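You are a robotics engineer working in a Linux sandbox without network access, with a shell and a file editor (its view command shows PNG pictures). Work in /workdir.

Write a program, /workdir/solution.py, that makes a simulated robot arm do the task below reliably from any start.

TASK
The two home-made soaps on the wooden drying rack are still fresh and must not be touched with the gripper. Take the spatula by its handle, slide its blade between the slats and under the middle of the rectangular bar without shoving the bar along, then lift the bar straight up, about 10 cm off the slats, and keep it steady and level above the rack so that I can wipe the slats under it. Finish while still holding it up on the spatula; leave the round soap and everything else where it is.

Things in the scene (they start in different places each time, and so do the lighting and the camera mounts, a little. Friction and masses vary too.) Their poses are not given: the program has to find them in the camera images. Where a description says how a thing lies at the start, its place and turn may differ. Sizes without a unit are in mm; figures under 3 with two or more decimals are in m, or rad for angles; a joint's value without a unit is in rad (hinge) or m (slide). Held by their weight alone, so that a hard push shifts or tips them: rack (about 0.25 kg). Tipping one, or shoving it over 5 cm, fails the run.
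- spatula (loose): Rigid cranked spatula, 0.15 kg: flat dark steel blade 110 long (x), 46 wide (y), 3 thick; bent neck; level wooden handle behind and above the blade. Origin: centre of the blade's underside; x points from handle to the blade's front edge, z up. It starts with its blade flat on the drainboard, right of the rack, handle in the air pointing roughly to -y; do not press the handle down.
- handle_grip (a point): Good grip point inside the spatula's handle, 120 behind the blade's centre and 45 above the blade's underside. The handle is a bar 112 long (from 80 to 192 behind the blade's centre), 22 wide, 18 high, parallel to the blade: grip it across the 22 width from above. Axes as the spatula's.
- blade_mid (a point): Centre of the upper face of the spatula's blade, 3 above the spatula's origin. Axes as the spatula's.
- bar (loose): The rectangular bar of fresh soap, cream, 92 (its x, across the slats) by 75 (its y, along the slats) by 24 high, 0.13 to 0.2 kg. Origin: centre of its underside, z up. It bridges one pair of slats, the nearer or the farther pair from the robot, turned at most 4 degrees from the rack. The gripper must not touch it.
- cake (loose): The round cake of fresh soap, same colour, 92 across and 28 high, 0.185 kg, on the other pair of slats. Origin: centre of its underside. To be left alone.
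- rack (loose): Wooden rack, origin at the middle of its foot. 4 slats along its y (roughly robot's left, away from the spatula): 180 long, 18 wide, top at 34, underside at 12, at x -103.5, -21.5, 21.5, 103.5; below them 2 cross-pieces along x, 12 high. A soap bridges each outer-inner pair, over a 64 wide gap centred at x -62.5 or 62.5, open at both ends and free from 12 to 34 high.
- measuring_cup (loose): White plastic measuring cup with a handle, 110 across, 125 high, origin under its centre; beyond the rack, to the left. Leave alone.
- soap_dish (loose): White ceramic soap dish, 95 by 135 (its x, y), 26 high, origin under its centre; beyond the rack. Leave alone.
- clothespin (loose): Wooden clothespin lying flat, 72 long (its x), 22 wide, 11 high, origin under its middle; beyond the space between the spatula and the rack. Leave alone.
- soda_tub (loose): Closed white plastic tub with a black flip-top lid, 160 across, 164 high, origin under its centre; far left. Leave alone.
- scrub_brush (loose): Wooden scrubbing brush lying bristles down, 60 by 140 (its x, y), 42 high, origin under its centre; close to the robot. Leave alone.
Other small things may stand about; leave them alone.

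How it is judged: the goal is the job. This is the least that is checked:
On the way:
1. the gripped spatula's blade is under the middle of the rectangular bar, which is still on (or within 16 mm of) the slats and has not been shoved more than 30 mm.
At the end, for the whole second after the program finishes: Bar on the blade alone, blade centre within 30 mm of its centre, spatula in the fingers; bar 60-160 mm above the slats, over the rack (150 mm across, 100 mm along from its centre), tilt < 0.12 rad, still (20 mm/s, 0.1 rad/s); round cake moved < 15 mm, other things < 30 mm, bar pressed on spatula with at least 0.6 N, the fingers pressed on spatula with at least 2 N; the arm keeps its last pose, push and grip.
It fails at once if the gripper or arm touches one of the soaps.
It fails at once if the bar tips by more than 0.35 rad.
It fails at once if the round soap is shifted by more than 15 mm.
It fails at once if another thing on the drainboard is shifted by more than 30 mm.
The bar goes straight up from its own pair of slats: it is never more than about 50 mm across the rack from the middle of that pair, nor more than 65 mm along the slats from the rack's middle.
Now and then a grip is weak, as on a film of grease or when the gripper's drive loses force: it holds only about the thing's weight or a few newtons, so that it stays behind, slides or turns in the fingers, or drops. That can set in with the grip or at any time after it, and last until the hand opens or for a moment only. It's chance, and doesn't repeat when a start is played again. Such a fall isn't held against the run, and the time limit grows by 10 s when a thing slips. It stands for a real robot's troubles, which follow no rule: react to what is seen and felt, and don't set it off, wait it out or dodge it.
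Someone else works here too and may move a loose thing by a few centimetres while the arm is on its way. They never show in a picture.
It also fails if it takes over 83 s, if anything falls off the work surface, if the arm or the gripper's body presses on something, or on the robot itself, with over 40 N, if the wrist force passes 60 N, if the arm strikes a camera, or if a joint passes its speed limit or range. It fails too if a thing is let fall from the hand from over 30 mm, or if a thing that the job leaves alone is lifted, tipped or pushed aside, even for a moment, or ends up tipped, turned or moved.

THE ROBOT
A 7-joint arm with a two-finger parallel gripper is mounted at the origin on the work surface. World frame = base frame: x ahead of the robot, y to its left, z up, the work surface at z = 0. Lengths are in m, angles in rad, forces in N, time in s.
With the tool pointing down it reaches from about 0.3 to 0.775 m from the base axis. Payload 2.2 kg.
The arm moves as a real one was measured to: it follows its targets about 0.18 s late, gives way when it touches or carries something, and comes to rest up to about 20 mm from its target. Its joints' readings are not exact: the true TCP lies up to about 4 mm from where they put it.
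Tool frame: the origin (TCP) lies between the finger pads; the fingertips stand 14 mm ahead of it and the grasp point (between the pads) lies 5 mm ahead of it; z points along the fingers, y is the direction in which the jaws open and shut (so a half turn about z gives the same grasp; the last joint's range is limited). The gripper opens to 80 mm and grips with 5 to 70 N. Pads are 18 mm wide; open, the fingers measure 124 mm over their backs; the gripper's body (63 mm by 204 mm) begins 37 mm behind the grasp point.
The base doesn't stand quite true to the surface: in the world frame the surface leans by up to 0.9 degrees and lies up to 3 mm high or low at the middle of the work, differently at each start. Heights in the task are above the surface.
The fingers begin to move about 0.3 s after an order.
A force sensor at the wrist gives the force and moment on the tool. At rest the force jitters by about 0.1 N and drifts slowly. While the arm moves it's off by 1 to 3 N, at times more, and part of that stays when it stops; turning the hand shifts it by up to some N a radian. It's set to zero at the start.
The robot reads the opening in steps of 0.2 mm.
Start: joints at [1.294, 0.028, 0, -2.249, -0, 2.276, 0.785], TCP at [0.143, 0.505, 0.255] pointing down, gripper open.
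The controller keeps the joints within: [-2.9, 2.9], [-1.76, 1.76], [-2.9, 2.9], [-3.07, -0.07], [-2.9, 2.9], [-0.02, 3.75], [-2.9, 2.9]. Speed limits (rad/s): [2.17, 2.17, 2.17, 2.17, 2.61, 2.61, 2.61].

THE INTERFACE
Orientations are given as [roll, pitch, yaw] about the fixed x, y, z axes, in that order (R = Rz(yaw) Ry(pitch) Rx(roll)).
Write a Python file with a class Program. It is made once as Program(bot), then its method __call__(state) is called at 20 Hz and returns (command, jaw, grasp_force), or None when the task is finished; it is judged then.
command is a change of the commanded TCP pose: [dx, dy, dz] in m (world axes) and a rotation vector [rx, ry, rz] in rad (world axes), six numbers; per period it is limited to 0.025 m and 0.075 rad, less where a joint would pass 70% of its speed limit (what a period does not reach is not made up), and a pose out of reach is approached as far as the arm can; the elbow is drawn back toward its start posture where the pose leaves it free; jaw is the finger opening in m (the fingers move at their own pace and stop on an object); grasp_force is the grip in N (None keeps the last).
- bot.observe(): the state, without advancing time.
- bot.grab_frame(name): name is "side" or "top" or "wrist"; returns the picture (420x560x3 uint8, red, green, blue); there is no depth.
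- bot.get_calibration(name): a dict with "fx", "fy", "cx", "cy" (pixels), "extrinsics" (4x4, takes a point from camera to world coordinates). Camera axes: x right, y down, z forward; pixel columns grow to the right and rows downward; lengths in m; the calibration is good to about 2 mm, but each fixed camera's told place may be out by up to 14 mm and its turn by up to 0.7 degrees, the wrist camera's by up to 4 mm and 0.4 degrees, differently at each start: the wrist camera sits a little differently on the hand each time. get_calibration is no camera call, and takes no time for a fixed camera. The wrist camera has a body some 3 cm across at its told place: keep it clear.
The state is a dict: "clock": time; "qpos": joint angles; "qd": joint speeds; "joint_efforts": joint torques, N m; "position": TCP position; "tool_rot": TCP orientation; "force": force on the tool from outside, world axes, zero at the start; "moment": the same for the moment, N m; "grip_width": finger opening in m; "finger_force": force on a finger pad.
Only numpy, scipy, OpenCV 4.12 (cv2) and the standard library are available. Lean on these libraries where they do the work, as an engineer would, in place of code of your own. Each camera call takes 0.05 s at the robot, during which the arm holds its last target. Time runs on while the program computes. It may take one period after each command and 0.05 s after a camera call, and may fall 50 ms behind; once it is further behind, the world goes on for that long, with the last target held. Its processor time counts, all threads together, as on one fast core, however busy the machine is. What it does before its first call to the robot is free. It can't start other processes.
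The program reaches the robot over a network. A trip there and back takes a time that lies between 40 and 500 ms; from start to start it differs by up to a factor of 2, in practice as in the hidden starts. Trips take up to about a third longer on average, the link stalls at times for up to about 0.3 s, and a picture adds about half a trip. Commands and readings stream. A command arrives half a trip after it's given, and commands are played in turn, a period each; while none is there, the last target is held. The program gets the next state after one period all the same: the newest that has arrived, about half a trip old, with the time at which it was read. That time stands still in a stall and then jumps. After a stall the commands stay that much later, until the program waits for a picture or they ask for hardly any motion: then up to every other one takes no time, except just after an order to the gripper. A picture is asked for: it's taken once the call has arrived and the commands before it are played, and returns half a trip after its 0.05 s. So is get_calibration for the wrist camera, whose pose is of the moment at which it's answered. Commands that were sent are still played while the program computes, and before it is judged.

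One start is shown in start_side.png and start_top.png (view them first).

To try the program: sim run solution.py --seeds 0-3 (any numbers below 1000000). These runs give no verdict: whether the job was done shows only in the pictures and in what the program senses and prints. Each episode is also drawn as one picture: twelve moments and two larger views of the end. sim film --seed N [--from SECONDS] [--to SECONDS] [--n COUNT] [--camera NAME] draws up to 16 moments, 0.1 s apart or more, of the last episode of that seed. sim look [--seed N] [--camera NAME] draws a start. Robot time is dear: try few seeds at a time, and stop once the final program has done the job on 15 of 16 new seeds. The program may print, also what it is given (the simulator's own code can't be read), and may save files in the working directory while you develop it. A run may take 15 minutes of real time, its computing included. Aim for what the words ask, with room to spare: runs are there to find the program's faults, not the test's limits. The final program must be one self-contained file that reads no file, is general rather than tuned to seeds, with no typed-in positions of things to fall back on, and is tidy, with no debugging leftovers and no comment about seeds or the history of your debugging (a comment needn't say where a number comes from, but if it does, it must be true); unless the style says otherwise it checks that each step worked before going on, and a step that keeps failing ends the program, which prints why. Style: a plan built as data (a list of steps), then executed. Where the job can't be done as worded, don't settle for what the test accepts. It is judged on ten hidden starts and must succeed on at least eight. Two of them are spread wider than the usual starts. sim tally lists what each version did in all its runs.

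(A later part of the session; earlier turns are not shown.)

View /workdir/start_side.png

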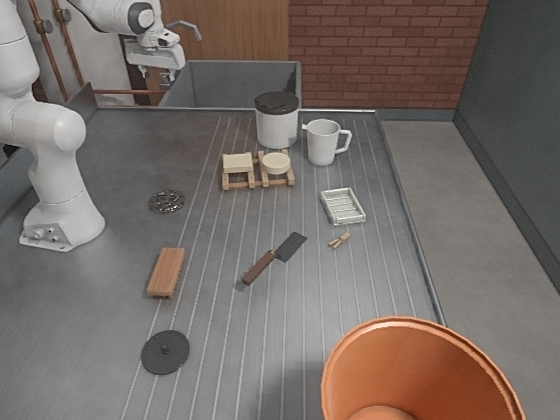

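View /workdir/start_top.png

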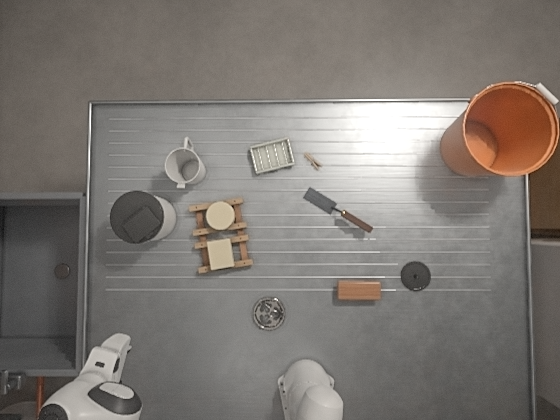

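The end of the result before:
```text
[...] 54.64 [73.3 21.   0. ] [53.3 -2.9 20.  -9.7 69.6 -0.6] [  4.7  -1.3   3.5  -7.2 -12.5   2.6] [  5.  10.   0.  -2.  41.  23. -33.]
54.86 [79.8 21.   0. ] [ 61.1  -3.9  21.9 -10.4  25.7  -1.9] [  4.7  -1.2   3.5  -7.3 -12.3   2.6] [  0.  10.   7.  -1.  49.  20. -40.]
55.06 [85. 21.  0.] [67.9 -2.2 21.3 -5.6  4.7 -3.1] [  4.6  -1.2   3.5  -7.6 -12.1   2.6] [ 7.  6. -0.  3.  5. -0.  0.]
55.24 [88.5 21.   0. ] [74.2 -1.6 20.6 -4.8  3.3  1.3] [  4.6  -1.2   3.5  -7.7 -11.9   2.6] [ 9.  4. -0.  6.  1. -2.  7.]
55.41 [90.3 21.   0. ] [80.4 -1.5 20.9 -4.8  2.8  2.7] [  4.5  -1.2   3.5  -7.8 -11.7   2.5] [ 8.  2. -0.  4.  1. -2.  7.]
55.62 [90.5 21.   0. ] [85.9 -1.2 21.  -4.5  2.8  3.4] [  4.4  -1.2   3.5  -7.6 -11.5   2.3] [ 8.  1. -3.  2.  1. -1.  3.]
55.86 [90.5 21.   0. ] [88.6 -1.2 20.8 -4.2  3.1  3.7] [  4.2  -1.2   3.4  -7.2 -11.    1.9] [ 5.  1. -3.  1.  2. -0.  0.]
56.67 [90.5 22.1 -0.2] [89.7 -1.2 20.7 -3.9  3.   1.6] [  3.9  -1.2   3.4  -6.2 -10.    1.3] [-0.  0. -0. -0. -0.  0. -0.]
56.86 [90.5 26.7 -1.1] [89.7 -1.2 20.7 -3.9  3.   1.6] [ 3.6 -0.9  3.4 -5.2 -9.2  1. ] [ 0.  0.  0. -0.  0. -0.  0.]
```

```bash
cd /workdir && wc solution.py && sed -n 1,520p solution.py
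```

```bash
cd /workdir && sed -n 520,1200p solution.py
```

```text
  911  5050 43365 solution.py
"""Lift the rectangular bar of soap off its drying rack with the spatula.

The job is the list of steps in PLAN. Things are found by matching their known shapes to the
pictures: coarsely from the top camera, then finely from the wrist camera. Poses are 4x4 matrices.
"""
from collections import Counter, deque, namedtuple
from itertools import chain, product

import cv2
import numpy as np
from scipy.ndimage import gaussian_filter1d, map_coordinates
from scipy.optimize import least_squares
from scipy.spatial.transform import Rotation

cv2.setNumThreads(1)


class StepFailed(Exception):
    """A step's check did not hold. The kind of failure selects the remedy in RECOVERY."""


class RackLost(StepFailed):
    """The rack or the bar is not where the wrist camera looked for it."""


class RackMoved(StepFailed):
    """The top camera cannot confirm that the rack and the bar are where they were."""


class SpatulaLost(StepFailed):
    """The spatula is not where the empty hand looked for it."""


class SpatulaMoved(StepFailed):
    """The spatula is no longer right under the open fingers."""


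class WristAtLimit(StepFailed):
    """The spatula points where the wrist cannot turn."""


class Slipped(StepFailed):
    """The spatula has moved in the fingers or has left them."""


class Misaligned(StepFailed):
    """The held blade and the gap are not lined up as they should be."""


# ---------------------------------------------------------------- geometry

def pose(xyz=(0, 0, 0), roll=0.0, pitch=0.0, yaw=0.0):
    matrix = np.eye(4)
    matrix[:3, :3] = Rotation.from_euler("xyz", [roll, pitch, yaw]).as_matrix()
    matrix[:3, 3] = xyz
    return matrix


def transform(matrix, points):
    return np.asarray(points) @ matrix[:3, :3].T + matrix[:3, 3]


def angles(matrix):
    return Rotation.from_matrix(matrix[:3, :3]).as_euler("xyz")


def heading(matrix):
    return np.arctan2(matrix[1, 0], matrix[0, 0])


def wrap(angle):
    return (angle + np.pi) % (2 * np.pi) - np.pi


def difference(a, b):
    """The shift and rotation vector, in world axes, that take pose b to pose a."""
    return np.r_[a[:3, 3] - b[:3, 3], Rotation.from_matrix(a[:3, :3] @ b[:3, :3].T).as_rotvec()]


def displaced(matrix, change):
    result = matrix.copy()
    result[:3, :3] = Rotation.from_rotvec(change[3:]).as_matrix() @ matrix[:3, :3]
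    result[:3, 3] += change[:3]
    return result


def box(centre, size, bevel=0.0):
    """Corners of a box, its edges cut back by `bevel`."""
    signs = np.array(list(product((-1, 1), repeat=3)))
    cuts = 1 - np.eye(3) if bevel else np.zeros((1, 3))
    return np.vstack([centre + signs * (np.array(size) / 2 - bevel * cut) for cut in cuts])


# ---------------------------------------------------------------- the things

# A part, and the picture layers in which it stands out from what lies around it. Its edges are those
# of its convex silhouette, unless they are listed as pairs of corners, clockwise as seen from above.
Part = namedtuple("Part", "corners layers edges", defaults=[None])

BLADE_LENGTH, BLADE_THICKNESS = 0.110, 0.003
HANDLE_HEIGHT, HANDLE_WIDTH = 0.045, 0.022
BAR_SIZE = (0.092, 0.075, 0.024)
SLAT_XS, SLAT_TOP, GAP_X = (-0.1035, -0.0215, 0.0215, 0.1035), 0.034, 0.0625

BLADE = Part(box((0, 0, BLADE_THICKNESS / 2), (BLADE_LENGTH, 0.046, BLADE_THICKNESS)), ["dark"])
HANDLE = Part(box((-0.136, 0, HANDLE_HEIGHT), (0.112, HANDLE_WIDTH, 0.018), 0.002), ["brown"])
FERRULE = Part(np.array([(x, -0.0108 * np.sin(a), HANDLE_HEIGHT + 0.0108 * np.cos(a)) for x, a in
                         [(-0.0805, a) for a in (-1.6, -2.0, -2.35, -2.7, 2.7, 2.35, 2.0, 1.6)]
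                         + [(-0.084, 0.53), (-0.0885, 0.53), (-0.0885, 0), (-0.0885, -0.53), (-0.084, -0.53)]]),
               ["yellow"], [(i, i + 1) for i in range(12) if i not in (3, 7)])
FERRULE_RIM = Part(FERRULE.corners, ["cream"], [(9, 10), (10, 11)])     # always seen against the handle
NECK = np.vstack([box((-0.047, 0, 0.004), (0.008,) * 3), box((-0.076, 0, HANDLE_HEIGHT), (0.008,) * 3)])
SPATULA = [BLADE, HANDLE]
SPATULA_CLOSE = [BLADE, FERRULE]
RACK = [Part(box((x, 0, 0.023), (0.018, 0.180, 0.022), 0.0015), ["red"]) for x in SLAT_XS]
BAR = [Part(box((0, 0, BAR_SIZE[2] / 2), BAR_SIZE, 0.002), ["unred", "cream"])]

# How far a thing may lie from a guess: along its x, y, z and about them.
LYING = np.array([0.01, 0.01, 0.006, 0.01, 0.01, 0.05])
FLAT = np.array([0.01, 0.01, 0.0002, 0.001, 0.001, 0.05])
ALONG_SLATS = np.array([0.0005, 0.01, 0.0002, 0.001, 0.001, 0.01])
STEADY = np.array([0.005, 0.005, 0.002, 0.003, 0.001, 0.02])


# ---------------------------------------------------------------- vision

class View:
    """One picture with its camera pose, split into layers in which the things stand out."""

    def __init__(self, rgb, calibration, camera):
        self.camera = camera
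        self.matrix = np.array([[calibration["fx"], 0, calibration["cx"]],
                                [0, calibration["fy"], calibration["cy"]],
                                [0, 0, 1]]) @ np.linalg.inv(camera)[:3]
        self.hidden = np.zeros(rgb.shape[:2], np.uint8)
        image = rgb.astype(np.float32)
        r, g, b = cv2.split(image * self.white_balance(image))
        light = (r + g + b) / 3 + 8
        unclipped = np.clip((250 - image.max(axis=2)) / 20, 0, 1)
        red, yellow = (r - g) * unclipped, (g - b) * unclipped
        self.tint = np.dstack([red, yellow]) / cv2.GaussianBlur(light, (0, 0), 1.2)[..., None]
        self.layers = {"wood": np.clip((self.tint[..., 0] - 0.04) / 0.1, 0, 1),
                       "warm": np.clip((self.tint[..., 1] - 0.04) / 0.06, 0, 1),
                       "shade": -np.log(light), "dark": -light / 60,
                       "red": red / 25, "yellow": yellow / 25, "brown": red / 25 - light / 200,
                       "unred": -self.tint[..., 0] * 5, "cream": self.tint[..., 1] * 4}

    @staticmethod
    def white_balance(image):
        """Channel gains that make the steel, which fills most of any picture, grey."""
        pixels = image[::5, ::5].reshape(-1, 3) + 1
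        tints = np.log(pixels / pixels[:, 1:2])[(pixels[:, 1] > 50) & (pixels[:, 1] < 220)]
        tint = np.zeros(3)
        for radius in (0.15, 0.08, 0.05):
            near = np.linalg.norm(tints - tint, axis=1) < radius
            if near.any():
                tint = np.median(tints[near], axis=0)
        return np.exp(-tint).astype(np.float32)

    def project(self, points):
        pixels = points @ self.matrix[:, :3].T + self.matrix[:, 3]
        return pixels[:, :2] / np.maximum(pixels[:, 2:], 1e-3)

    def learn_soap(self, points):
        """Add a layer for the soaps' colour in this light, sampled at points on their tops."""
        pixels = self.project(points)
        pixels = pixels[self.shows(pixels)].astype(int)
        if not len(pixels):
            pixels = np.zeros((1, 2), int)
        colour = np.median(self.tint[pixels[:, 1], pixels[:, 0]], axis=0)
        self.layers["soap"] = np.clip(1.5 - np.linalg.norm(self.tint - colour, axis=2) / 0.04, 0, 1)

    def mark_clutter(self):
        """Add a layer for whatever is not bare drainboard, whose ribs run across the top picture."""
        edges = np.abs(cv2.Sobel(cv2.GaussianBlur(self.layers["shade"], (0, 0), 1), cv2.CV_32F, 1, 0)) > 0.25
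        marked = (edges | (self.layers["warm"] > 0.7)).astype(np.uint8)
        closed = cv2.morphologyEx(marked, cv2.MORPH_CLOSE, np.ones((15, 15), np.uint8))
        self.layers["clutter"] = (closed * (1 - self.hidden)).astype(np.float32)

    def hide(self, corners, margin=6):
        """Leave the pixels behind a convex body out of later fits."""
        outline = cv2.convexHull(self.project(corners).round().astype(np.int32))
        cv2.fillConvexPoly(self.hidden, outline, 1)
        cv2.polylines(self.hidden, [outline], True, 1, 2 * margin)

    def shows(self, pixels):
        return map_coordinates(self.hidden, pixels.T[::-1], order=0, cval=1) == 0


class Grid:
    """Candidate places for a thing: a square of cells around a frame, along that frame's axes."""

    MARGIN = 0.21

    def __init__(self, view, frame, reach, cell):
        self.view, self.frame, self.cell = view, frame, cell
        self.count, self.pad = 2 * round(reach / cell) + 1, round(self.MARGIN / cell)
        self.offsets = (np.arange(self.count) - self.count // 2) * cell
        self.sums = {}

    def summed(self, layer, z):
        """Integral image of a layer as it looks from straight above at height z."""
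        if (layer, z) not in self.sums:
            size = self.count + 2 * self.pad
            edge = -(size // 2) * self.cell
            plane = np.array([[self.cell, 0, edge], [0, self.cell, edge], [0, 0, z], [0, 0, 1]])
            flat = cv2.warpPerspective(self.view.layers[layer], self.view.matrix @ self.frame @ plane,
                                       (size, size), flags=cv2.INTER_LINEAR | cv2.WARP_INVERSE_MAP,
                                       borderMode=cv2.BORDER_REPLICATE)
            self.sums[layer, z] = cv2.integral(flat, sdepth=cv2.CV_32F)
        return self.sums[layer, z]

    def mean(self, layer, centre, size):
        """For each candidate place, a layer's mean over a level rectangle fixed to the thing."""
        table, n = self.summed(layer, centre[2]), self.count
        (x0, x1), (y0, y1) = [(self.pad + round((c - s / 2) / self.cell + 0.5),
                               self.pad + round((c + s / 2) / self.cell + 0.5))
                              for c, s in zip(centre, size)]
        total = (table[y1:y1 + n, x1:x1 + n] - table[y0:y0 + n, x1:x1 + n]
                 - table[y1:y1 + n, x0:x0 + n] + table[y0:y0 + n, x0:x0 + n])
        return total / ((x1 - x0) * (y1 - y0))

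    def stands_out(self, layer, centre, size, beside):
        """By how much a rectangle exceeds both of the strips that lie `beside` its long axis."""
        x, _, z = centre
        sides = [self.mean(layer, (x, y, z), (size[0], 0.008)) for y in (-beside, beside)]
        return self.mean(layer, centre, size) - np.maximum(*sides)


def spatula_score(grid):
    handle = ((-0.138, 0, 0.05), (0.1, 0.014), 0.028)
    blade = ((0, 0, 0.002), (0.104, 0.036), 0.032)
    wood = np.maximum(grid.stands_out("wood", *handle), 0)
    dark_handle = np.tanh(2 * grid.stands_out("shade", *handle))
    dark_blade = np.tanh(2 * grid.stands_out("shade", *blade))
    bare_blade = 1 - grid.mean("wood", *blade[:2])
    return wood * bare_blade * (dark_handle + 2 * dark_blade + 1) / 4


def rack_score(grid):
    def wood(x, y, size):
        return grid.mean("wood", (x, y, 0.028), size)

    slats = sum(wood(x, 0, (0.014, 0.176)) for x in SLAT_XS[::3]) / 2
    ends = sum(wood(x, y, (0.014, 0.03)) for x in SLAT_XS for y in (-0.073, 0.073)) / 8
    gaps = sum(wood(x, y, (0.03, 0.012)) for x in (-GAP_X, GAP_X) for y in (-0.088, 0.088)) / 4
    around = (sum(wood(x, 0, (0.012, 0.18)) for x in (-0.128, 0.128))
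              + sum(wood(0, y, (0.22, 0.012)) for y in (-0.104, 0.104))) / 4
    soaps = sum(grid.mean("warm", (x, 0, 0.06), (0.07, 0.05)) for x in (-GAP_X, GAP_X)) / 2
    return (slats + ends + soaps - gaps - 2 * around) / 3


def bar_score(grid):
    """High where soap fills the bar's outline and ends at it; the round cake does neither."""
    def soap(x, y, size):
        return grid.mean("soap", (x, y, BAR_SIZE[2]), size)

    corners = sum(soap(x, y, (0.012, 0.012)) for x in (-0.037, 0.037) for y in (-0.029, 0.029)) / 4
    beyond = sum(soap(0, y, (0.04, 0.006)) for y in (-0.044, 0.044)) / 2
    off_the_slats = np.abs(np.abs(grid.offsets) - GAP_X) > 0.018
    return (soap(0, 0, (0.088, 0.071)) + corners) / 2 - beyond - off_the_slats


def free_place_score(grid):
    """High where the spatula can lie with nothing under or next to it, the nearer the better."""
    clutter = grid.mean("clutter", (0, 0, 0), (0.16, 0.09)) + grid.mean("clutter", (-0.13, 0, 0), (0.13, 0.09))
    return -clutter - 0.3 * np.hypot(grid.offsets, grid.offsets[:, None])


def search(view, score, frame, reach, turns, cell):
    """The best-scoring pose within `reach` of a frame and turned by one of `turns`, and its score."""
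    best, best_score = frame, -np.inf
    for turn in turns:
        grid = Grid(view, frame @ pose(yaw=turn), reach, cell)
        _, value, _, place = cv2.minMaxLoc(score(grid))
        if value > best_score:
            best, best_score = grid.frame @ pose((*grid.offsets[list(place)], 0)), value
    return best, best_score


def outline(view, part, place, spacing=5):
    """Points on a part's silhouette, in the thing's frame, and their outward normals in the picture."""
    pixels = view.project(transform(place, part.corners))
    ring = cv2.convexHull(pixels.astype(np.float32), returnPoints=False).ravel()
    points, normals = [np.empty((0, 3))], [np.empty((0, 2))]
    for a, b in part.edges or zip(ring, np.roll(ring, -1)):
        along = pixels[b] - pixels[a]
        length = np.linalg.norm(along)
        if length > spacing * 0.7:
            shares = np.linspace(0, 1, min(round(length / spacing), 100) + 2)[1:-1, None]
            points.append(part.corners[a] + shares * (part.corners[b] - part.corners[a]))
            normals.append(np.tile([along[1] / length, -along[0] / length], (len(shares), 1)))
    return np.vstack(points), np.vstack(normals)


def find_edges(view, part, place, span):
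    """Look up to `span` pixels either side of a part's expected outline for its real edge."""
    points, normals = outline(view, part, place)
    pixels = view.project(transform(place, points))
    shown = view.shows(pixels + 4 * normals) & view.shows(pixels - 4 * normals)
    points, normals, pixels = points[shown], normals[shown], pixels[shown]
    offsets = np.arange(-span - 4, span + 4.1, 0.25)
    rays = pixels[:, None] + offsets[:, None] * normals[:, None]
    profiles = [map_coordinates(view.layers[name], rays.T[::-1], order=1, mode="nearest").T for name in part.layers]

    def drops(blur):
        return np.max(-4 * blur * gaussian_filter1d(profiles, blur, axis=2, order=1), axis=0)[:, 16:-16]

    drop = drops(4)
    peak = drop.argmax(axis=1)
    if part is BLADE:       # the innermost step that lasts: those outside are shadows, brief ones its grain
        strong = [d > np.maximum(0.35 * d.max(axis=1, keepdims=True), 0.2) for d in (drop, drops(12))]
        peak = (strong[0] & strong[1] & (drop >= np.roll(drop, -1, axis=1))).argmax(axis=1)
    found = (drop.max(axis=1) > 0.12) & (peak > 0) & (peak < drop.shape[1] - 1)
    return points, normals, pixels + offsets[16:-16][peak, None] * normals, found


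def fit(view, parts, guess, freedom, spans=(20, 10, 5, 3), pivot=(0, 0, 0)):
    """Fit a thing's outline to the picture.

    `freedom` is how far it may plausibly lie from the guess: along, then about, its own axes
    through `pivot`. Returns its pose and the shares of the visible outline that matched: of the
    edges that run across the picture, and of those that run up it.
    """
    def placed(x):
        change = x * freedom
        return guess @ pose(pivot) @ displaced(np.eye(4), change) @ pose(-np.array(pivot))

    def misses(x, points, normals, edges):
        return np.sum((view.project(transform(placed(x), points)) - edges) * normals, axis=1)

    x = np.zeros(6)
    for span in spans:
        matches = [find_edges(view, part, placed(x), span) for part in parts]
        points, normals, edges, found = map(np.concatenate, zip(*matches))
        used = points[found], normals[found], edges[found]
        x = least_squares(lambda v: np.r_[misses(v, *used), np.repeat(v, 25) / 3], x,
                          loss="cauchy", f_scale=span / 4, max_nfev=12).x
    matched = found & (np.abs(misses(x, points, normals, edges)) < 2.5)
    across = np.abs(normals[:, 1]) > np.abs(normals[:, 0])
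    return placed(x), [matched[group].sum() / max(group.sum(), 5) for group in (across, ~across)]


def refit(view, parts, guess, freedom, span, pivot=(0, 0, 0)):
    """The better of a fit that trusts the guess and one that looks up to `span` pixels from it."""
    return max((fit(view, parts, guess, freedom, spans, pivot) for spans in ((7, 3), (span, span / 2, 7, 3))),
               key=lambda result: 2 * result[1][0] + result[1][1])


def soap_tops(rack):
    return transform(rack, [(side * GAP_X + x, y, SLAT_TOP + BAR_SIZE[2]) for side, x, y in
                            product((-1, 1), np.linspace(-0.03, 0.03, 5), (-0.015, 0, 0.015))])


def seen_rack_and_bar(view, guess, reach, cell):
    """The rack near a guess, and the bar on it."""
    rough, score = search(view, rack_score, guess, reach, np.radians(range(-36, 37, 4)), cell)
    if score < 0.4:
        raise RackLost("the rack is not to be seen")
    rack, _ = fit(view, RACK, rough, LYING * 2 if cell < 0.003 else FLAT, spans=(0.02 / cell, 0.01 / cell, 3))
    view.learn_soap(soap_tops(rack))
    rough, score = search(view, bar_score, rack @ pose((0, 0, SLAT_TOP)), 0.09, np.linspace(-0.15, 0.15, 7), 0.002)
    if score < 0.55:
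        raise RackLost("no rectangular bar is to be seen on the rack")
    return rack, fit(view, BAR, rough, FLAT, spans=(0.02 / cell, 3))[0]


def seen_near_edge(view, bar):
    """The bar's pose, corrected along the slats by its near edge in a close picture."""
    bar, support = refit(view, BAR, bar, ALONG_SLATS, 36)
    if support[0] < 0.4:
        raise Misaligned("the bar is not where it should be")
    return bar


def rim_offset(view, spatula):
    """How many pixels from its expected place the ferrule's rim is seen; NaN if it is not seen."""
    points, normals, edges, found = find_edges(view, FERRULE_RIM, spatula, 12)
    offsets = np.sum((edges - view.project(transform(spatula, points))) * normals, axis=1)
    return np.median(offsets[found]) if found.sum() > 2 else np.nan


# ---------------------------------------------------------------- the arm

PERIOD = 0.05
GRASP_DEPTH = 0.005       # from the TCP to the middle of the pads
WRIST_LIMIT = 2.75        # how far the last joint may be turned
LEVER = np.array([1, 1, 1, 0.16, 0.16, 0.16])   # weighs a turn by what it does at the blade's tip


TRIM_LIMIT = np.array([0.025, 0.025, 0.025, 0.07, 0.07, 0.07])

# A model of the arm, fitted to logged motions and pictures.
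LINKS = [pose((a, 0, 0), twist * np.pi / 2) @ pose((0, 0, d)) for a, d, twist in
         [(0, 0.333, 0), (0, 0, -1), (0, 0.316, 1), (0.0825, 0, 1), (-0.0825, 0.384, -1), (0, 0, 1), (0.088, 0, 1)]]
LAST_LINK = pose((0, 0, 0.2056), yaw=-np.pi / 4)
JOINT_OFFSETS = np.array([-0.006, 0.005, 0.003, 0.001, 0.027, 0, -0.048])    # true angle less reading
POSTURE_PULL = 0.03 * np.array([0, 1, 1, 1, 1, 1, 0])     # per period, toward the start posture
JOINT_STIFFNESS = np.diag([40, 30, 50, 25, 35, 25, 10])
TOOL_STIFFNESS = np.diag([750, 750, 750, 15, 15, 15])
JOINT_FRICTION = np.array([0.72, 1.2, 0.63, 1.15, 0.73, 0.52, 0.49])
RESPONSE = 0.22           # share of the way to its target that the arm covers in a period


def kinematics(joints):
    """The tool's pose and Jacobian."""
    frames = [np.eye(4)]
    for link, turn in zip(LINKS, Rotation.from_euler("z", joints[:, None]).as_matrix()):
        frames.append(frames[-1] @ link)
        frames[-1][:3, :3] = frames[-1][:3, :3] @ turn
    tool = frames[-1] @ LAST_LINK
    axes, origins = np.array(frames)[1:, :3, 2], np.array(frames)[1:, :3, 3]
    return tool, np.hstack([np.cross(axes, tool[:3, 3] - origins), axes]).T


def wrist_angle(tool):
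    """The last joint's true angle for a hand that points down."""
    return wrap(np.arctan2(tool[1, 3], tool[0, 3]) + np.pi / 4 - heading(tool))


def to_polar(tool):
    """Coordinates in which a straight line keeps clear of the base and of the wrist's end stops."""
    x, y, z = tool[:3, 3]
    roll, pitch, _ = angles(tool)
    return np.array([np.hypot(x, y), np.arctan2(y, x), z, wrap(roll - np.pi), pitch, wrist_angle(tool)])


def from_polar(coordinates):
    radius, bearing, z, roll, pitch, wrist = coordinates
    return pose((radius * np.cos(bearing), radius * np.sin(bearing), z),
                roll + np.pi, pitch, bearing + np.pi / 4 - wrist)


def feasible(tool):
    """The nearest pose well within the arm's reach and the wrist's range."""
    polar = to_polar(tool)
    polar[0] = np.clip(polar[0], 0.32, 0.72)
    polar[5] = np.clip(polar[5], -WRIST_LIMIT, WRIST_LIMIT)
    return from_polar(polar)


class Arm:
    """Motion and sensing. Whatever takes time is a generator of commands, one per period."""

    def __init__(self, bot):
        self.bot = bot
        self.state = bot.observe()
        asked = self.state["clock"]
        self.calibrations = {name: bot.get_calibration(name) for name in ("top", "wrist")}
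        self.state = bot.observe()
        trip = np.clip(2 * (self.state["clock"] - asked), 0.1, 0.55)    # the new state is half a trip old
        self.lag = round((trip + 0.1) / PERIOD)     # periods from a command to the first sight of its effect
        self.sent = pose(self.state["position"], *self.state["tool_rot"])
        self.mount = np.linalg.inv(self.sent) @ self.calibrations["wrist"]["extrinsics"]
        self.target = self.tool
        self.trim = np.zeros(6)                     # added to the target, as the arm sags away from it
        self.expected = deque([self.tool] * (self.lag + 6), maxlen=self.lag + 6)
        self.posture = self.joints = self.state["qpos"] + JOINT_OFFSETS
        self.directions = np.zeros(7)               # the way each joint was last asked to turn
        self.jaw, self.grip_force = 0.08, 70.0

    @property
    def tool(self):
        return kinematics(self.state["qpos"] + JOINT_OFFSETS)[0]

    @property
    def wrench(self):
        return np.r_[self.state["force"], self.state["moment"]]

    def look(self, name):
        rgb = self.bot.grab_frame(name)
        self.state = self.bot.observe()
        self.expected.extend([displaced(self.target, self.trim)] * self.lag)
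        calibration = self.calibrations[name]
        if name == "top":
            return View(rgb, calibration, np.array(calibration["extrinsics"]))
        view = View(rgb, calibration, self.tool @ self.mount)
        for side in (-1, 1):
            finger = box((0, side * (self.state["grip_width"] / 2 + 0.013), -0.008), (0.024, 0.028, 0.046))
            view.hide(transform(self.tool, finger))
        return view

    def update_trim(self):
        """Move the trim toward the arm's miss from where the commands that it has got should put it."""
        tool = self.tool
        miss = min((difference(self.expected[i], tool) for i in range(8)),
                   key=lambda m: np.linalg.norm((m - self.trim) * LEVER))
        speed = np.linalg.norm(difference(self.expected[7], self.expected[0]) * LEVER) / (7 * PERIOD)
        gain = 0.12 / (1 + (speed / 0.01) ** 2)     # at speed, the miss is mostly lag
        self.trim = np.clip(self.trim + gain * (miss - self.trim), -TRIM_LIMIT, TRIM_LIMIT)

    def lead(self, wanted):
        """What to add to a pose so that each joint makes up for its friction and its offset."""
        tool, jacobian = kinematics(self.joints)
        pull = POSTURE_PULL * (self.posture - self.joints)
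        steps = pull + np.linalg.pinv(jacobian, 1e-2) @ (difference(wanted, tool) - jacobian @ pull)
        self.joints = self.joints + np.clip(steps, -0.1, 0.1)
        self.directions = np.clip(self.directions + steps / 0.002, -1, 1)
        stiffness = JOINT_STIFFNESS + jacobian.T @ TOOL_STIFFNESS @ jacobian
        return jacobian @ (np.linalg.solve(stiffness, JOINT_FRICTION * self.directions) - JOINT_OFFSETS)

    def command(self, trimmed=False):
        if trimmed:
            self.update_trim()
        wanted = displaced(self.target, self.trim)
        self.expected.append(displaced(self.expected[-1], RESPONSE * difference(wanted, self.expected[-1])))
        change = difference(displaced(wanted, self.lead(wanted)), self.sent)
        change /= max(1, np.linalg.norm(change[:3]) / 0.024, np.linalg.norm(change[3:]) / 0.074)
        self.sent = displaced(self.sent, change)
        return change, self.jaw, self.grip_force

    def wait(self, seconds, trimmed=False):
        for _ in range(round(seconds / PERIOD)):
            yield self.command(trimmed)

    def follow(self, path, seconds, trimmed=False):
        """Run along path(0..1), easing in and out."""
        count = max(round(seconds / PERIOD), 1)
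        for i in range(1, count + 1):
            self.target = path((1 - np.cos(np.pi * i / count)) / 2)
```

```text
            self.target = path((1 - np.cos(np.pi * i / count)) / 2)
            yield self.command(trimmed)

    def move(self, goal, speed, trimmed=False):
        start, end = to_polar(self.target), to_polar(goal)
        distance = np.linalg.norm(goal[:3, 3] - self.target[:3, 3])
        turn = max(abs(end[5] - start[5]), np.linalg.norm(difference(goal, self.target)[3:]))
        seconds = 0.4 + max(distance / speed, turn / min(5 * speed, 0.85))
        yield from self.follow(lambda share: from_polar(start + share * (end - start)), seconds, trimmed)

    def rest(self):
        """Wait until the arm has stopped."""
        yield from self.wait(self.lag * PERIOD)
        for _ in range(30):
            if np.abs(self.state["qd"]).max() < 0.04:
                return
            yield self.command()

    def miss(self):
        return np.linalg.norm(difference(self.target, self.tool) * LEVER)

    def settle(self, tolerance, patience=3.0):
        """Bring the hand to within `tolerance` of its target, or as near as it gets in time."""
        for _ in range(round(patience / PERIOD)):
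            if self.miss() < tolerance and np.abs(self.state["qd"]).max() < 0.04:
                return
            yield self.command(trimmed=True)

    def guarded(self, motion, failure, force, moment=np.inf):
        """Run a motion; stop where the hand is and fail if it meets resistance."""
        before = self.wrench
        for command in motion:
            yield command
            change = self.wrench - before
            if np.linalg.norm(change[:3]) > force or np.linalg.norm(change[3:]) > moment:
                self.target = self.tool
                raise failure("the hand met resistance")

    def set_jaw(self, opening):
        """Move the fingers and wait until they have got there or press on something."""
        self.jaw = opening
        for _ in range(round(3 / PERIOD)):
            yield self.command()
            pressing = opening < self.state["grip_width"] and self.state["finger_force"] > 0.9 * self.grip_force
            if pressing or abs(self.state["grip_width"] - opening) < 0.003:
                return


# ---------------------------------------------------------------- the job

GRIP_POINT = (-0.105, 0, HANDLE_HEIGHT)     # near the handle's front, to keep the load's lever short
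TOOL_ON_HANDLE = pose(GRIP_POINT, roll=np.pi) @ pose((0, 0, -GRASP_DEPTH))
OPEN, FIRM, GENTLE = 0.054, 70.0, 18.0
CARRY_HEIGHT = 0.082      # of the blade: over the soaps, yet low should the grip give way
SLIDE_HEIGHT = 0.021      # of the blade: between the cross-pieces and the bar
ENTRY_PITCH = 0.25        # tip down, so that the blade's heel passes over things behind the rack
ENTRY_DEPTH = -0.012      # depths are those of the blade's tip past the bar's near edge
FULL_DEPTH = (BAR_SIZE[1] + BLADE_LENGTH) / 2 - 0.002
LIFT = 0.100
FAST, BRISK, SLOW, CREEP = 0.35, 0.15, 0.06, 0.035


def raised(matrix, height):
    return pose((0, 0, height)) @ matrix


def levelled(matrix):
    return pose(matrix[:3, 3], yaw=heading(matrix))


def beyond_wrist(spatula):
    """Whether the wrist cannot turn far enough to grip with its camera toward the blade."""
    return abs(wrist_angle(spatula @ TOOL_ON_HANDLE)) > WRIST_LIMIT


class Job:
    """The steps, and what they have found out so far."""

    def __init__(self, arm):
        self.arm = arm
        self.home = arm.tool
        self.spatula = self.rack = self.bar = None      # as last seen lying, in the world
        self.overview = None                            # a top picture with the arm out of the way
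        self.top_rack = self.top_bar = None             # where the top camera last saw them
        self.grip = self.rim = None                     # the spatula in the tool's frame; its rim_offset
        self.load = None                                # the bar in the spatula's frame
        self.at_rack = False                            # whether the held spatula has reached the rack
        self.depth = None                               # set while the blade is in line with the gap

    # ---- poses

    def tool_for(self, spatula):
        return spatula @ np.linalg.inv(self.grip)

    def on_drainboard(self, place):
        """A pose dropped onto the plane in which the rack stands."""
        relative = np.linalg.inv(self.rack) @ place
        return self.rack @ pose((*relative[:2, 3], 0), yaw=heading(relative))

    def lane(self):
        """The frame at the bar's near edge, mid-gap and at the rack's foot, with x along the slats."""
        x, y, _ = (np.linalg.inv(self.rack) @ self.bar)[:3, 3]
        return self.rack @ pose((np.sign(x) * GAP_X, y - BAR_SIZE[1] / 2, 0), yaw=np.pi / 2)

    def behind_rack(self, height):
        return self.lane() @ pose((-0.155, 0, height))

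    def blade_at(self, depth):
        """The spatula on its way in: it enters tip down and comes level under the bar."""
        pitch = ENTRY_PITCH * np.clip((0.07 - depth) / 0.055, 0, 1)
        return self.lane() @ pose((0, 0, SLIDE_HEIGHT), pitch=pitch) @ pose((depth - BLADE_LENGTH / 2, 0, 0))

    # ---- checks and motions that several steps share

    def has_handle(self):
        return self.grip is not None and abs(self.arm.state["grip_width"] - HANDLE_WIDTH) < 0.005

    def holding(self, *motions):
        """Run motions while feeling that the handle stays pressed between the pads."""
        for command in chain(*motions):
            yield command
            if not self.has_handle() or self.arm.state["finger_force"] < 0.8 * self.arm.grip_force:
                raise Slipped("the fingers have lost their hold")

    def check_grip(self, pixels=3):
        """See that the spatula has not moved in the fingers. Returns the picture, the spatula masked."""
        view = self.arm.look("wrist")
        spatula = self.arm.tool @ self.grip
        if not abs(rim_offset(view, spatula) - self.rim) < pixels:      # a pixel is a droop of 0.014 rad
            raise Slipped("the spatula has shifted in the fingers")
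        view.hide(transform(spatula, NECK))
        view.hide(transform(spatula, HANDLE.corners))
        if self.depth is None:      # else the blade is below the slats' tops and the bar
            view.hide(transform(spatula, BLADE.corners))
        return view

    def refit_rack_and_bar(self, view):
        rack, support = refit(view, RACK, self.rack, STEADY, 24)
        if min(support) < 0.4:
            raise Misaligned("the slats are not where they were")
        self.rack, self.bar = rack, seen_near_edge(view, rack @ np.linalg.inv(self.rack) @ self.bar)

    def slide_to(self, depth, speed):
        start = self.depth

        def path(share):
            self.depth = start + share * (depth - start)
            return self.tool_for(self.blade_at(self.depth))
        yield from self.arm.follow(path, 0.4 + abs(depth - start) / speed, trimmed=True)

    def rise(self, height):
        if height > self.arm.target[2, 3] + 0.005:
            yield from self.arm.move(raised(self.arm.target, height - self.arm.target[2, 3]), BRISK)

    # ---- the steps of the plan

    def take_overview(self):
        view = self.overview = self.arm.look("top")
        below = pose((*view.camera[:2, 3], 0))
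        self.top_rack, self.top_bar = seen_rack_and_bar(view, below, 0.4, 0.004)
        self.spatula, score = search(view, spatula_score, below, 0.56, np.radians(range(0, 360, 6)), 0.004)
        if score < 0.2:
            raise SpatulaLost("the spatula is not to be seen")
        for part in SPATULA:
            view.hide(transform(self.spatula, part.corners))
        view.mark_clutter()
        yield self.arm.command()

    def survey_rack(self):
        yield from self.arm.move(feasible(self.top_rack @ pose((0.015, 0.04, 0.28), np.pi, 0, np.pi / 2)), FAST)
        yield from self.arm.rest()
        self.rack, self.bar = seen_rack_and_bar(self.arm.look("wrist"), levelled(self.top_rack), 0.08, 0.002)

    def inspect_spatula(self):
        self.arm.jaw = OPEN
        guess = self.on_drainboard(self.spatula)
        above = pose((-0.116, 0, 0.26), np.pi, 0, np.pi) if beyond_wrist(guess) else pose((-0.02, 0, 0.26), np.pi)
        yield from self.arm.move(feasible(levelled(guess) @ above), FAST)
        yield from self.arm.rest()
        view = self.arm.look("wrist")
        rough, score = search(view, spatula_score, guess, 0.08, np.radians(range(-40, 41, 4)), 0.002)
        spatula, support = fit(view, SPATULA, rough, LYING)
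        if score < 0.2 or min(support) < 0.5:
            raise SpatulaLost("the spatula is not lying flat where it was expected")
        self.spatula = spatula

    def reach_handle(self):
        backward = beyond_wrist(self.spatula)
        on_handle = TOOL_ON_HANDLE @ pose(yaw=np.pi * backward)
        yield from self.arm.move(raised(self.spatula @ on_handle, 0.04), BRISK * 1.5)
        yield from self.arm.settle(0.004, 2)
        spatula, support = refit(self.arm.look("wrist"), SPATULA if backward else SPATULA_CLOSE,
                                 self.spatula, STEADY, 16, GRIP_POINT)
        shift = np.linalg.norm(difference(spatula, self.spatula)[:3])
        if shift > 0.008 or support[1] < 0.5 or (support[0] < 0.3 and not backward):
            raise SpatulaMoved("the spatula is not where it was")
        self.spatula = spatula
        descent = chain(self.arm.move(spatula @ on_handle, SLOW, trimmed=True), self.arm.settle(0.002))
        yield from self.arm.guarded(descent, SpatulaMoved, 7)
        if backward:
            raise WristAtLimit("the spatula must be turned before the wrist can line up with it")

    def grip_handle(self):
        self.arm.grip_force = FIRM
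        yield from self.arm.set_jaw(0)
        self.grip = np.linalg.inv(self.arm.tool) @ self.spatula
        yield from self.holding(self.arm.wait(0.2))
        view = self.arm.look("wrist")
        spatula, support = refit(view, SPATULA_CLOSE, self.spatula, STEADY * (1, 1, 1, 3, 1, 2), 30, GRIP_POINT)
        self.rim = rim_offset(view, spatula)
        if support[1] < 0.5 or abs(spatula[2, 3] - self.spatula[2, 3]) > 0.004 or not abs(self.rim) < 5:
            raise Slipped("the spatula does not lie squarely in the fingers")
        self.spatula, self.grip = spatula, np.linalg.inv(self.arm.tool) @ spatula

    def raise_spatula(self):
        yield from self.holding(self.arm.move(raised(self.arm.target, 0.035), BRISK), self.arm.wait(0.3))
        self.check_grip()

    def carry_to_rack(self):
        yield from self.holding(self.rise(self.tool_for(raised(self.spatula, CARRY_HEIGHT))[2, 3]),
                                self.arm.move(self.tool_for(self.behind_rack(CARRY_HEIGHT)), FAST * 0.6),
                                self.arm.wait(0.3))
        self.at_rack = True
        self.check_grip()

    def confirm_rack(self):
        """See from above that the rack and the bar have stayed put since they were surveyed."""
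        try:
            rack, bar = seen_rack_and_bar(self.arm.look("top"), self.top_rack, 0.06, 0.004)
        except RackLost as failure:
            raise RackMoved(str(failure)) from None
        move = np.linalg.inv(self.top_rack) @ rack
        slid = (np.linalg.inv(rack) @ bar - np.linalg.inv(self.top_rack) @ self.top_bar)[1, 3]
        if max(np.linalg.norm(move[:2, 3]), abs(slid)) > 0.006 or abs(heading(move)) > 0.03:
            on_rack = pose((0, slid, 0)) @ np.linalg.inv(self.rack) @ self.bar
            self.rack = self.rack @ move
            self.bar = self.rack @ on_rack
            self.top_rack, self.top_bar = rack, bar
            raise RackMoved("the rack or the bar has been moved")
        yield self.arm.command()

    def enter_gap(self):
        entry = self.tool_for(self.blade_at(ENTRY_DEPTH))
        yield from self.holding(self.arm.move(raised(entry, CARRY_HEIGHT - SLIDE_HEIGHT - 0.008), BRISK),
                                self.arm.settle(0.003))
        self.depth = ENTRY_DEPTH
        descent = chain(self.arm.move(entry, SLOW, trimmed=True), self.arm.settle(0.0025))
        yield from self.holding(self.arm.guarded(descent, Misaligned, 6, 0.6))
        self.check_grip()
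        if self.arm.miss() > 0.005:
            raise Misaligned("the blade has not come down between the slats")

    def slide_under(self):
        slide = chain(self.slide_to(FULL_DEPTH, CREEP), self.arm.settle(0.0025))
        yield from self.holding(self.arm.guarded(slide, Misaligned, 6, 0.8))
        self.refit_rack_and_bar(self.check_grip())
        if np.linalg.norm(difference(self.bar, self.arm.tool @ self.grip)[:2]) > 0.02:
            raise Misaligned("the blade is not under the middle of the bar")

    def lift_bar(self):
        under = self.arm.target @ self.grip
        x, y, _ = (np.linalg.inv(under) @ self.bar)[:3, 3]
        self.load = pose((x, y, BLADE_THICKNESS), yaw=heading(self.bar) - heading(under))
        for height, speed in ((0.008, CREEP), (LIFT, SLOW)):
            blade = pose((*under[:2, 3], self.bar[2, 3] - BLADE_THICKNESS + height), yaw=heading(under))
            yield from self.holding(self.arm.move(self.tool_for(blade), speed, trimmed=True))

    def hold_steady(self):
        """Come to rest, and see that the bar rides on the blade where it was picked up."""
        yield from self.holding(self.arm.settle(0.006, 1.5), self.arm.rest())
        seen_near_edge(self.check_grip(pixels=5), self.arm.tool @ self.grip @ self.load)
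        yield from self.holding(self.arm.wait(0.2))

    # ---- the steps of the recoveries

    def stand_aside(self):
        yield from self.rise(0.25)
        aside = to_polar(self.home)
        aside[5] = wrist_angle(self.arm.target)
        yield from self.arm.move(from_polar(aside), FAST * 1.3)
        yield from self.arm.rest()

    def sight_gap(self):
        """Hold the blade over the bar, where the wrist camera sees the slats on both sides of it."""
        over_bar = self.tool_for(self.lane() @ pose((0.045, 0, CARRY_HEIGHT)))
        yield from self.holding(self.rise(over_bar[2, 3]), self.arm.move(over_bar, BRISK), self.arm.rest())
        try:
            self.refit_rack_and_bar(self.check_grip())
        except Misaligned as failure:
            raise RackLost(str(failure)) from None

    def rise_clear(self):
        yield from self.rise(0.12)

    def turn_spatula(self):
        """With the hand half turned on the handle, swing it round the blade into the wrist's range."""
        wrist = wrist_angle(self.spatula @ TOOL_ON_HANDLE)
        turned = self.spatula @ pose(yaw=np.sign(wrist) * (abs(wrist) - WRIST_LIMIT + 0.2) * 1.3)
        self.arm.grip_force = FIRM
        yield from self.arm.set_jaw(0)
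        on_handle = np.linalg.inv(self.spatula) @ self.arm.target
        for place, height in ((self.spatula, 0.015), (turned, 0.015), (turned, 0)):
            yield from self.arm.move(raised(place @ on_handle, height), BRISK)
        self.spatula = turned

    def lower_bar(self):
        """Bring the blade back down between the slats, which leaves the bar on them."""
        if self.depth is not None and self.has_handle():
            yield from self.arm.move(self.tool_for(self.blade_at(self.depth)), SLOW, trimmed=True)
            yield from self.arm.settle(0.004, 1)

    def ease_grip(self):
        """Let a drooping blade pivot on what it meets instead of levering at it."""
        self.arm.grip_force = GENTLE
        yield self.arm.command()

    def back_out(self):
        """Leave the rack the way the blade came."""
        if self.depth is not None and self.has_handle():
            yield from self.slide_to(ENTRY_DEPTH, SLOW)
        self.depth = None
        if self.at_rack and self.has_handle():
            height = (np.linalg.inv(self.lane()) @ self.arm.target @ self.grip)[2, 3]
            yield from self.arm.move(self.tool_for(self.behind_rack(max(height, 0.05))), BRISK)

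    def set_down(self):
        """Lay the spatula on the nearest free piece of drainboard."""
        self.at_rack = False
        if self.grip is None:
            return
        held = self.arm.target @ self.grip
        self.spatula = self.on_drainboard(held)
        height = held[2, 3] - self.spatula[2, 3]
        if self.has_handle() and height > 0.045:        # any lower, it is still over its old place
            top_to_world = self.rack @ np.linalg.inv(self.top_rack)
            place, _ = search(self.overview, free_place_score, np.linalg.inv(top_to_world) @ self.spatula,
                              0.16, [0], 0.004)
            self.spatula = self.on_drainboard(top_to_world @ place)
            yield from self.arm.move(self.tool_for(raised(self.spatula, height)), BRISK)
        if self.has_handle():
            yield from self.arm.move(self.tool_for(self.spatula), SLOW)

    def let_go(self):
        self.grip = None
        yield from self.arm.rest()
        yield from self.arm.set_jaw(OPEN)


PLAN = [Job.take_overview, Job.survey_rack, Job.inspect_spatula, Job.reach_handle, Job.grip_handle,
        Job.raise_spatula, Job.carry_to_rack, Job.confirm_rack, Job.enter_gap, Job.slide_under,
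        Job.lift_bar, Job.hold_steady]

# Per kind of failure: the steps that remedy it, and the step at which the plan is then taken up again.
RECOVERY = {
    SpatulaLost: ([Job.stand_aside], Job.take_overview),
    SpatulaMoved: ([Job.rise_clear], Job.inspect_spatula),
    WristAtLimit: ([Job.turn_spatula, Job.let_go, Job.rise_clear], Job.inspect_spatula),
    Slipped: ([Job.lower_bar, Job.ease_grip, Job.back_out, Job.set_down, Job.let_go, Job.rise_clear],
              Job.inspect_spatula),
    RackMoved: ([Job.sight_gap], Job.enter_gap),
    Misaligned: ([Job.lower_bar, Job.back_out, Job.sight_gap], Job.enter_gap),
    RackLost: ([Job.back_out, Job.set_down, Job.let_go, Job.stand_aside], Job.take_overview),
}
MAX_TRIES = 4


class Program:
    def __init__(self, bot):
        self.arm = Arm(bot)
        self.job = Job(self.arm)
        self.commands = self.execute()

    def __call__(self, state):
        self.arm.state = state
        return next(self.commands, None)

    def execute(self):
        steps, failures = deque(PLAN), Counter()
        while steps:
            step = steps.popleft()
            print(f"{self.arm.state['clock']:5.1f} s  {step.__name__}")
            try:
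                yield from step(self.job)
            except StepFailed as failure:
                failures[step] += 1
                print(f"{self.arm.state['clock']:5.1f} s  {step.__name__} failed: {failure}")
                if failures[step] >= MAX_TRIES:
                    print(f"Giving up after {MAX_TRIES} tries at {step.__name__}: {failure}")
                    return
                remedy, resume = RECOVERY[type(failure)]
                steps = deque(remedy + PLAN[PLAN.index(resume):])
        print("Done: the bar is held up on the spatula.")
```

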